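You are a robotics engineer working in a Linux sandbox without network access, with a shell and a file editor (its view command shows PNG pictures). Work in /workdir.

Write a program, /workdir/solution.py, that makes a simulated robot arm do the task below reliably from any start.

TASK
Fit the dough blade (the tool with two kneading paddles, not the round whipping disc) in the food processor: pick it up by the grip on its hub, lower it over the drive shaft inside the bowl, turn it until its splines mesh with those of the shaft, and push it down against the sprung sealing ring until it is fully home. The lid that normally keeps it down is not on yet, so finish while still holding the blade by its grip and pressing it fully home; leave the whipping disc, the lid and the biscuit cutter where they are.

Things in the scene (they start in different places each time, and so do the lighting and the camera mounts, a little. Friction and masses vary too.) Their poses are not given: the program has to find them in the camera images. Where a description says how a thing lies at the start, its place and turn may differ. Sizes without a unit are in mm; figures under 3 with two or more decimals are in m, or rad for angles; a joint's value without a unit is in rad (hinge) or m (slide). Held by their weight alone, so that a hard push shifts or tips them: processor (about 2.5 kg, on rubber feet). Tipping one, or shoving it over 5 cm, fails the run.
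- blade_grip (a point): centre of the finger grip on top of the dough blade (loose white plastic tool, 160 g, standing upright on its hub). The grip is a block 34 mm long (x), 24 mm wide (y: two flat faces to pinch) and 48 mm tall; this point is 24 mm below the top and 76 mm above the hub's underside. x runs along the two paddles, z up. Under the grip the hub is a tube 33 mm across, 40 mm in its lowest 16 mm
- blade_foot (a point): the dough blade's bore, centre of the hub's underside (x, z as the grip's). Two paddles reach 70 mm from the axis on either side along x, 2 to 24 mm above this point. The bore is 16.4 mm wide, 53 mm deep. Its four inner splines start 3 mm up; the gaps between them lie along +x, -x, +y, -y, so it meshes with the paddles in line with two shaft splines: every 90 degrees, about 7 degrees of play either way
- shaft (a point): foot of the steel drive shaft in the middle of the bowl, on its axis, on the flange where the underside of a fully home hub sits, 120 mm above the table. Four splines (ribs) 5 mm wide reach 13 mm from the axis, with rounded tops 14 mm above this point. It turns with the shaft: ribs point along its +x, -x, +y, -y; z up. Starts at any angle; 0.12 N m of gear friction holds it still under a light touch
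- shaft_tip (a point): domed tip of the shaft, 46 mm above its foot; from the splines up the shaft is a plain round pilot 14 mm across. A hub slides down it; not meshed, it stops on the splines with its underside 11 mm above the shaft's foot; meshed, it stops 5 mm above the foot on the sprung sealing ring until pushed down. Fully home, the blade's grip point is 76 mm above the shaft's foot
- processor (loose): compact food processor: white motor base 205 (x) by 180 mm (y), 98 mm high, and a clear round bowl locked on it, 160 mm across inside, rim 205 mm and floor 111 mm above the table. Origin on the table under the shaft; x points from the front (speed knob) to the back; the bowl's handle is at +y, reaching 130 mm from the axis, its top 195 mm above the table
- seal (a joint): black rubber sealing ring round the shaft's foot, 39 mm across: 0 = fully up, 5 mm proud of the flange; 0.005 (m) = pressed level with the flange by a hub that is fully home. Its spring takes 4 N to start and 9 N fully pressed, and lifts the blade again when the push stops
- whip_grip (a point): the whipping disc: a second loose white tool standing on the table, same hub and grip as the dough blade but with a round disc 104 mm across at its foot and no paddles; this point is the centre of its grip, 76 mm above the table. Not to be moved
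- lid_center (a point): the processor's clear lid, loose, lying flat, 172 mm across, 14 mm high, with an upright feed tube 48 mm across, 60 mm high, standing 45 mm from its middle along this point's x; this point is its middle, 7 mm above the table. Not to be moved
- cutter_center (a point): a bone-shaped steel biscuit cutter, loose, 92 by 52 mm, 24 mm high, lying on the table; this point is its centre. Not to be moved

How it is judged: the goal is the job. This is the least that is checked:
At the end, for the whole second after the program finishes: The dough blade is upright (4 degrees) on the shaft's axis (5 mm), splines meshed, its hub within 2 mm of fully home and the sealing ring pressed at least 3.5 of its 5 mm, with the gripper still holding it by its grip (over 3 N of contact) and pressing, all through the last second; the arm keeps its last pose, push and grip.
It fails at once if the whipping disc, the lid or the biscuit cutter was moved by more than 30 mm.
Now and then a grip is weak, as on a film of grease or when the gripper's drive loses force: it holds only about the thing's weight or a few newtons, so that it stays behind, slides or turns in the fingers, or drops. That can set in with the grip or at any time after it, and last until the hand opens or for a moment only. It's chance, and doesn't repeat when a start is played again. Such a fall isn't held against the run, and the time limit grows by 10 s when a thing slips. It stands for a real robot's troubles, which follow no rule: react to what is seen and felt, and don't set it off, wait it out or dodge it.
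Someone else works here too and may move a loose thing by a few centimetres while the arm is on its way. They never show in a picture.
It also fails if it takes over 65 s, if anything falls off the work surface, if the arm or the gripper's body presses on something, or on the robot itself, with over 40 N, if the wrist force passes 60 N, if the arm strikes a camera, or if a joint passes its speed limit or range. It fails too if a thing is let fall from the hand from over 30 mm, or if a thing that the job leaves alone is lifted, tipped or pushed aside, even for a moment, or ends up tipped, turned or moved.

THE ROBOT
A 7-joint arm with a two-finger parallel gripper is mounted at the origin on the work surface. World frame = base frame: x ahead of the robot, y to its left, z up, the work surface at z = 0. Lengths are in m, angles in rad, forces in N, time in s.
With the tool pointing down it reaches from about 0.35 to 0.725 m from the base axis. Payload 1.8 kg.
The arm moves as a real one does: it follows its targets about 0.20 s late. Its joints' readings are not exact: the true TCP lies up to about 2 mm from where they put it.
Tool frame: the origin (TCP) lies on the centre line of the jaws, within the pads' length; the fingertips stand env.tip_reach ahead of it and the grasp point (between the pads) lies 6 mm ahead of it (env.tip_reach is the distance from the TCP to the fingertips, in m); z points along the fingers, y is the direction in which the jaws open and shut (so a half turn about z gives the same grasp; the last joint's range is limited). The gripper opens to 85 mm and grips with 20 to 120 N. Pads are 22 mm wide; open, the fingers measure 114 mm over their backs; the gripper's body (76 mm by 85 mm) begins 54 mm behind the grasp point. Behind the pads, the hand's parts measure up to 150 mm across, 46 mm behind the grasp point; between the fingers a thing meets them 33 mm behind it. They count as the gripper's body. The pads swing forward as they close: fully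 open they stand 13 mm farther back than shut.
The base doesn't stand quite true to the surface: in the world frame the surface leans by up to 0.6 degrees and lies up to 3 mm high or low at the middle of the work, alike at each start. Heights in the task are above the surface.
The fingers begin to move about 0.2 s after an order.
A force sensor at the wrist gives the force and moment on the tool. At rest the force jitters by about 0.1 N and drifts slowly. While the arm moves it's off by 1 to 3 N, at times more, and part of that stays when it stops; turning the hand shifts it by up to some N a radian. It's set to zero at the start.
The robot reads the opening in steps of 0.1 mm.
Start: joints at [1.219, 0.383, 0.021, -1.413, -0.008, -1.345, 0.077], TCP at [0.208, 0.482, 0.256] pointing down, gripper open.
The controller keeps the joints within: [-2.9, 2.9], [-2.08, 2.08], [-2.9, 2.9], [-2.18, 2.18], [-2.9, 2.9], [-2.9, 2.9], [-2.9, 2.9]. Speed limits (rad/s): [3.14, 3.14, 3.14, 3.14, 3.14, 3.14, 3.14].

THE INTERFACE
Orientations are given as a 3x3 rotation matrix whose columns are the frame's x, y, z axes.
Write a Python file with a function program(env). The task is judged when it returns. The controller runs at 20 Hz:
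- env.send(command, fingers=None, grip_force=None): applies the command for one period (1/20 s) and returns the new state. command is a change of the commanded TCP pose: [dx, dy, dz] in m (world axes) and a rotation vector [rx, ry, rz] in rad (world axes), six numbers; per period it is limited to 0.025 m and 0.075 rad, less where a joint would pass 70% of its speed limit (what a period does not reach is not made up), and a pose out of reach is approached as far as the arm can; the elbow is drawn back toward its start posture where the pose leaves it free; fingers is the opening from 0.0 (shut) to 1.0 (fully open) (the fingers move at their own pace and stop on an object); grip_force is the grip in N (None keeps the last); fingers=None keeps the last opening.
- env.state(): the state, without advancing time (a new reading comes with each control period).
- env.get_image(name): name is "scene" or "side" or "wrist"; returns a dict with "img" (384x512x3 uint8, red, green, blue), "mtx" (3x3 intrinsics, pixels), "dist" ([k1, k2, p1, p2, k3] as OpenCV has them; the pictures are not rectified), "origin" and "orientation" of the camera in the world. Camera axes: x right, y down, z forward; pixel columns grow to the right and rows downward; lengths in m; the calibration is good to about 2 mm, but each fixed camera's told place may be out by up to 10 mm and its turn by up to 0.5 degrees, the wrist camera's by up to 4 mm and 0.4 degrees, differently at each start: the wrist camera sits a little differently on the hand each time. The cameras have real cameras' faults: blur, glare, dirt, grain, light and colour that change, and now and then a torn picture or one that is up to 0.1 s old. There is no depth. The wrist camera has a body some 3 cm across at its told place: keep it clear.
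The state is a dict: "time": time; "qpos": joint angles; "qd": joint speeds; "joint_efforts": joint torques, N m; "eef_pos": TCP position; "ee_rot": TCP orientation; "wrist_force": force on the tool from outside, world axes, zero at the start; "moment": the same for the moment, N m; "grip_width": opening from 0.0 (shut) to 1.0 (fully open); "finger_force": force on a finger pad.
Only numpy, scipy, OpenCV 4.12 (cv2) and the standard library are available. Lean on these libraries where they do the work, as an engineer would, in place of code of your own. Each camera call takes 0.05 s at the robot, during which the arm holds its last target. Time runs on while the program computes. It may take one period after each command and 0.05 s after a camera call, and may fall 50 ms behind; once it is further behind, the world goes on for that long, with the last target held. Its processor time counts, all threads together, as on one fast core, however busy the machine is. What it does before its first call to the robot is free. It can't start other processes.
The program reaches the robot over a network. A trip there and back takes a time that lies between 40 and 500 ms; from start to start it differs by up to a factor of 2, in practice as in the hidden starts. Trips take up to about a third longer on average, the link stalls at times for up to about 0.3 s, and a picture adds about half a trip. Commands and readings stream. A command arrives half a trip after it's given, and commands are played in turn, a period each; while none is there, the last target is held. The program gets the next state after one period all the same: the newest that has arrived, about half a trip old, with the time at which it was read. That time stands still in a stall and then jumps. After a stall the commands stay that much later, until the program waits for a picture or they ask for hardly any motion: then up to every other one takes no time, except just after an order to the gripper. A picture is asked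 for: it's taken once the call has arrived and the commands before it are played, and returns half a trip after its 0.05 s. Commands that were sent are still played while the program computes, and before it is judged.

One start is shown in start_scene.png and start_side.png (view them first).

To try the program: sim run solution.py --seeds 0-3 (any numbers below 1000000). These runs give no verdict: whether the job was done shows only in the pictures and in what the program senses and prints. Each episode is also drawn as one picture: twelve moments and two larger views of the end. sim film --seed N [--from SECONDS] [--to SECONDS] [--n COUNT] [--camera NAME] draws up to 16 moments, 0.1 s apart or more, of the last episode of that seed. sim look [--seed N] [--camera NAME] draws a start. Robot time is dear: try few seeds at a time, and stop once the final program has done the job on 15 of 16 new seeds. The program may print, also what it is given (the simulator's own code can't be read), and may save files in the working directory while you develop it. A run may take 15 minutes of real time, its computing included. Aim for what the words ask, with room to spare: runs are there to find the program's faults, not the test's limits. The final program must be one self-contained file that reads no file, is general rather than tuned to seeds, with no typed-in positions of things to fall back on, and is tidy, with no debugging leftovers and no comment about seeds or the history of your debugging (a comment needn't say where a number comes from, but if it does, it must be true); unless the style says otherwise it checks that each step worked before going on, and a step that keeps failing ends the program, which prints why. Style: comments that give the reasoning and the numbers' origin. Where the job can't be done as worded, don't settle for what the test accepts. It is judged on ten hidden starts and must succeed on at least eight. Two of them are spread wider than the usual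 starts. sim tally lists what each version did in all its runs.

View /workdir/start_scene.png

View /workdir/start_side.png

```bash
cd /workdir; ls -la; sim --help; sim run --help; sim look --help; sim film --help; nproc; python3 -c "import cv2,scipy,numpy;print(cv2.__version__,scipy.__version__,numpy.__version__)"
```

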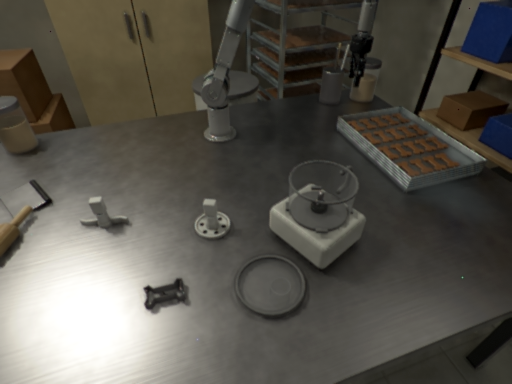

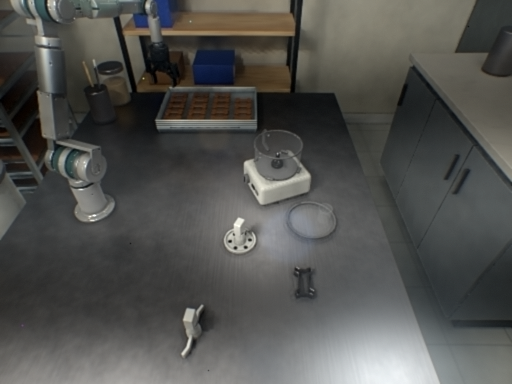

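```text
total 440
drwxr-xr-x  3 agent agent   4096 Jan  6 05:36 .
drwxr-xr-x 23 root  root    4096 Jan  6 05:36 ..
drwxr-xr-x  2 agent agent   4096 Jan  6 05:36 pics
-rw-r--r--  1 agent agent 205750 Jan  1  1970 start_scene.png
-rw-r--r--  1 agent agent 228381 Jan  1  1970 start_side.png
usage: sim [-h] {run,look,film,tally} ...

positional arguments:
  {run,look,film,tally}

options:
  -h, --help            show this help message and exit
usage: sim run [-h] [--seeds SEEDS] [--film] program

positional arguments:
  program

options:
  -h, --help     show this help message and exit
  --seeds SEEDS
  --film
usage: sim look [-h] [--seed SEED] [--camera CAMERA]

options:
  -h, --help       show this help message and exit
  --seed SEED
  --camera CAMERA
usage: sim film [-h] [--seed SEED] [--from START] [--to STOP] [--n N]
                [--camera CAMERA]

options:
  -h, --help       show this help message and exit
  --seed SEED
  --from START
  --to STOP
  --n N
  --camera CAMERA
4
4.12.0 1.16.1 2.3.5
```

```bash
cd /workdir; for s in 1 2 3 4 5 6; do sim look --seed $s; done; sim look --seed 1 --camera wrist; ls -la pics; sim tally
```

```text
picture: /workdir/pics/look_1.png
picture: /workdir/pics/look_2.png
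picture: /workdir/pics/look_3.png
picture: /workdir/pics/look_4.png
picture: /workdir/pics/look_5.png
picture: /workdir/pics/look_6.png
picture: /workdir/pics/look_7.png
total 1688
drwxr-xr-x 2 agent agent   4096 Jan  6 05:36 .
drwxr-xr-x 3 agent agent   4096 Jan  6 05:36 ..
-rw-r--r-- 1 agent agent 223721 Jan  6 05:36 look_1.png
-rw-r--r-- 1 agent agent 211502 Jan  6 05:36 look_2.png
-rw-r--r-- 1 agent agent 227843 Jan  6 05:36 look_3.png
-rw-r--r-- 1 agent agent 216186 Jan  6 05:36 look_4.png
-rw-r--r-- 1 agent agent 308057 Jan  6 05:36 look_5.png
-rw-r--r-- 1 agent agent 270369 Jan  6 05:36 look_6.png
-rw-r--r-- 1 agent agent 248225 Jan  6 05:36 look_7.png
no runs yet
```

```bash
cd /workdir; python3 -c "
import cv2,numpy as np
im=[cv2.imread(f'pics/look_{i}.png') for i in range(1,8)]
print([i.shape for i in im])
cv2.imwrite('m.png',np.vstack([np.hstack(im[:3]),np.hstack(im[3:6])]))"
```

View /workdir/m.png

View /workdir/pics/look_7.png

```text
[(384, 512, 3), (384, 512, 3), (384, 512, 3), (384, 512, 3), (384, 512, 3), (384, 512, 3), (384, 512, 3)]
```

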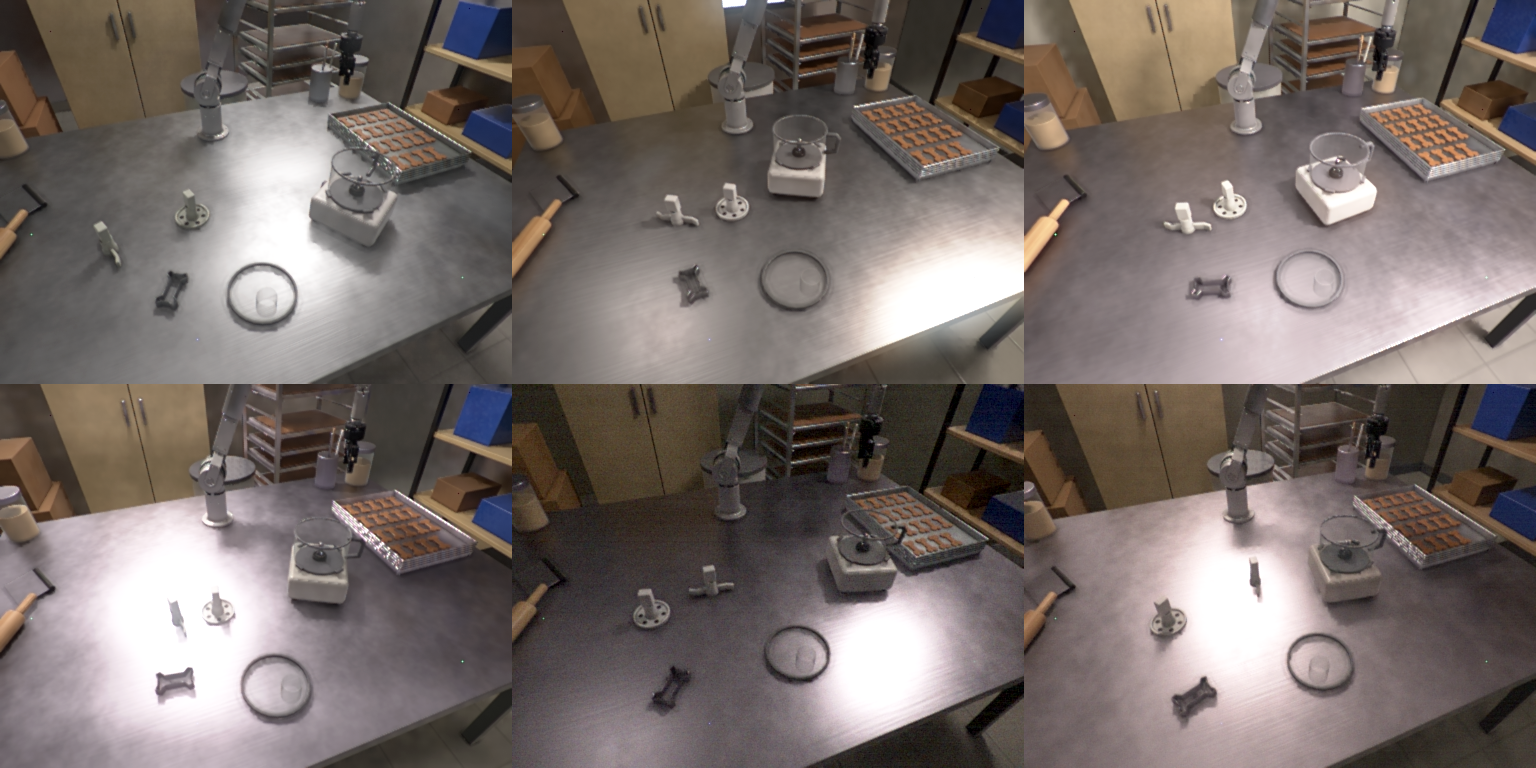

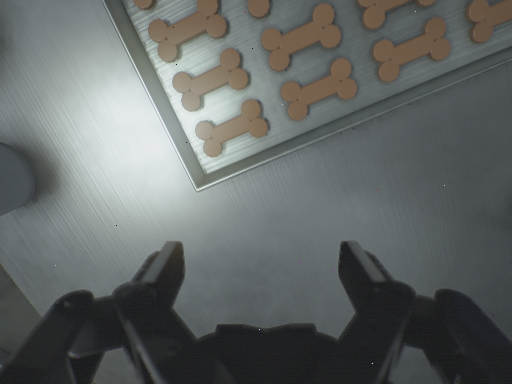

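```bash
cd /workdir; mkdir -p data; cat > ex1.py <<'E'
import numpy as np, pickle, time
from scipy.spatial.transform import Rotation as Rot
def program(env):
    np.set_printoptions(precision=4,suppress=True)
    s=env.state(); print(s, env.tip_reach, [a for a in dir(env) if not a.startswith('_')])
    out=[]
    for n in ['scene','side','wrist']:
        im=env.get_image(n); s=env.state(); out.append((n,im,s))
        print(n,{k:v for k,v in im.items() if k!='img'},s['time'])
    R=s['ee_rot'];p=s['eef_pos']
    print(R.T@(im['origin']-p),R.T@im['orientation'])
    cp=np.array(p);cR=np.array(R)
    log=[]
    def go(p,R,n):
        nonlocal cp,cR
        d=(np.array(p)-cp);r=Rot.from_matrix(R@cR.T).as_rotvec()
        u=np.linspace(0,1,n+1);u=u*u*(3-2*u)
        for k in np.diff(u): log.append(env.send(np.r_[d*k,r*k]))
        cp=np.array(p);cR=R
        for i in range(10): log.append(env.send(np.zeros(6)))
        im=env.get_image('wrist');s=env.state();out.append(('wrist',im,s));print(s['time'],cp,s['eef_pos'],s['qpos'],s['wrist_force'])
    az0=np.arctan2(p[1],p[0])
    def Rz(a): return Rot.from_euler('z',a).as_matrix()
    go([.25,.42,.36],R,20)
    go([.38,.2,.38],Rz(-.6)@R,30)
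    go([.42,0,.38],Rz(-az0)@R,30)
    go([.42,-.2,.35],Rz(-az0)@R,30)
    go([.42,-.2,.22],Rz(-az0)@R,20)
    pickle.dump((out,log),open('data/ex1.pkl','wb'))
E
sim run ex1.py --seeds 4
```

```text
seed 4: ran (12.39 s)
  peaks (forces smoothed over 0.04 s; joint_speed as a share of its limit): {'wrist_N': 1.85, 'joint_speed': 0.15}
  printed:
    {'time': 0.0, 'qpos': array([ 1.2165,  0.3891,  0.0254, -1.4173,  0.002 , -1.3423,  0.0772]), 'qd': array([ 0.0056, -0.0025,  0.0048,  0.0024, -0.0098, -0.0007,  0.0001]), 'joint_efforts': array([  0.1519, -17.4175,  -0.749 ,   7.318 ,  -0.3424,  -0.1008,
            -0.0072]), 'eef_pos': array([0.2044, 0.4831, 0.2514]), 'ee_rot': array([[ 0.3968,  0.9178, -0.0132],
           [ 0.9179, -0.3968, -0.0029],
           [-0.0079, -0.011 , -0.9999]]), 'wrist_force': array([0., 0., 0.]), 'moment': array([ 0.0083, -0.0059,  0.0089]), 'finger_force': 0.0, 'grip_width': 1.0006440281030444} 0.025 ['Unreachable', 'get_image', 'send', 'state', 'tip_reach']
    scene {'mtx': array([[314.256,   0.   , 257.388],
           [  0.   , 313.776, 194.5  ],
           [  0.   ,   0.   ,   1.   ]]), 'dist': array([-0.0536,  0.0599,  0.0004,  0.0013, -0.0205]), 'origin': array([ 1.2041, -0.2356,  0.7163]), 'orientation': array([[ 0.3328,  0.6165, -0.7136],
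           [ 0.943 , -0.2239,  0.2463],
           [-0.0079, -0.7549, -0.6558]])} 0.1667
    side {'mtx': array([[342.1653,   0.    , 255.5   ],
           [  0.    , 342.1653, 191.5   ],
           [  0.    ,   0.    ,   1.    ]]), 'dist': array([-0.05,  0.06,  0.  ,  0.  ,  0.  ]), 'origin': array([ 0.581 , -0.9017,  0.9079]), 'orientation': array([[ 0.9994,  0.0289, -0.0201],
           [ 0.0344, -0.6742,  0.7377],
           [ 0.0078, -0.738 , -0.6748]])} 0.4083
    wrist {'mtx': array([[266.9867,   0.    , 255.5   ],
           [  0.    , 270.7733, 191.5   ],
           [  0.    ,   0.    ,   1.    ]]), 'dist': array([-0.0428, -0.001 ,  0.    ,  0.    ,  0.    ]), 'origin': array([0.23  , 0.5542, 0.3692]), 'orientation': array([[ 0.9177, -0.3755, -0.1297],
           [-0.397 , -0.8772, -0.2701],
           [-0.0124,  0.2994, -0.9541]])} 0.6333
    [ 0.0745 -0.0055 -0.1184] [[-0.0001 -0.9565 -0.2919]
     [ 1.     -0.0003  0.0006]
     [-0.0007 -0.2919  0.9565]]
    2.3833 [0.25 0.42 0.36] [0.2538 0.4188 0.3647] [ 1.0977  0.2796  0.0036 -1.261   0.     -1.6015 -0.0623] [-0.4566  0.5105  0.1751]
    4.8 [0.38 0.2  0.38] [0.3848 0.1996 0.3847] [ 0.706   0.1786 -0.1762 -1.343   0.0311 -1.6228 -0.0299] [-0.6316  0.9762  0.2672]
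    7.0417 [0.42 0.   0.38] [ 0.4252 -0.0006  0.3846] [ 0.2876  0.1716 -0.2467 -1.3556  0.0417 -1.6197  0.0541] [-0.3334  1.875   0.3372]
    9.2833 [ 0.42 -0.2   0.35] [ 0.4252 -0.2012  0.3541] [-0.2124  0.2711 -0.2056 -1.3156  0.0545 -1.5617 -0.4043] [-0.2261  1.845  -0.0704]
    11.0333 [ 0.42 -0.2   0.22] [ 0.4241 -0.2012  0.2248] [-0.2581  0.3106 -0.1388 -1.6182  0.0452 -1.2162 -0.398 ] [-0.4102  1.9486  0.4173]
seed 4 drawn, picture: /workdir/pics/film_1_4.png
1 run
```

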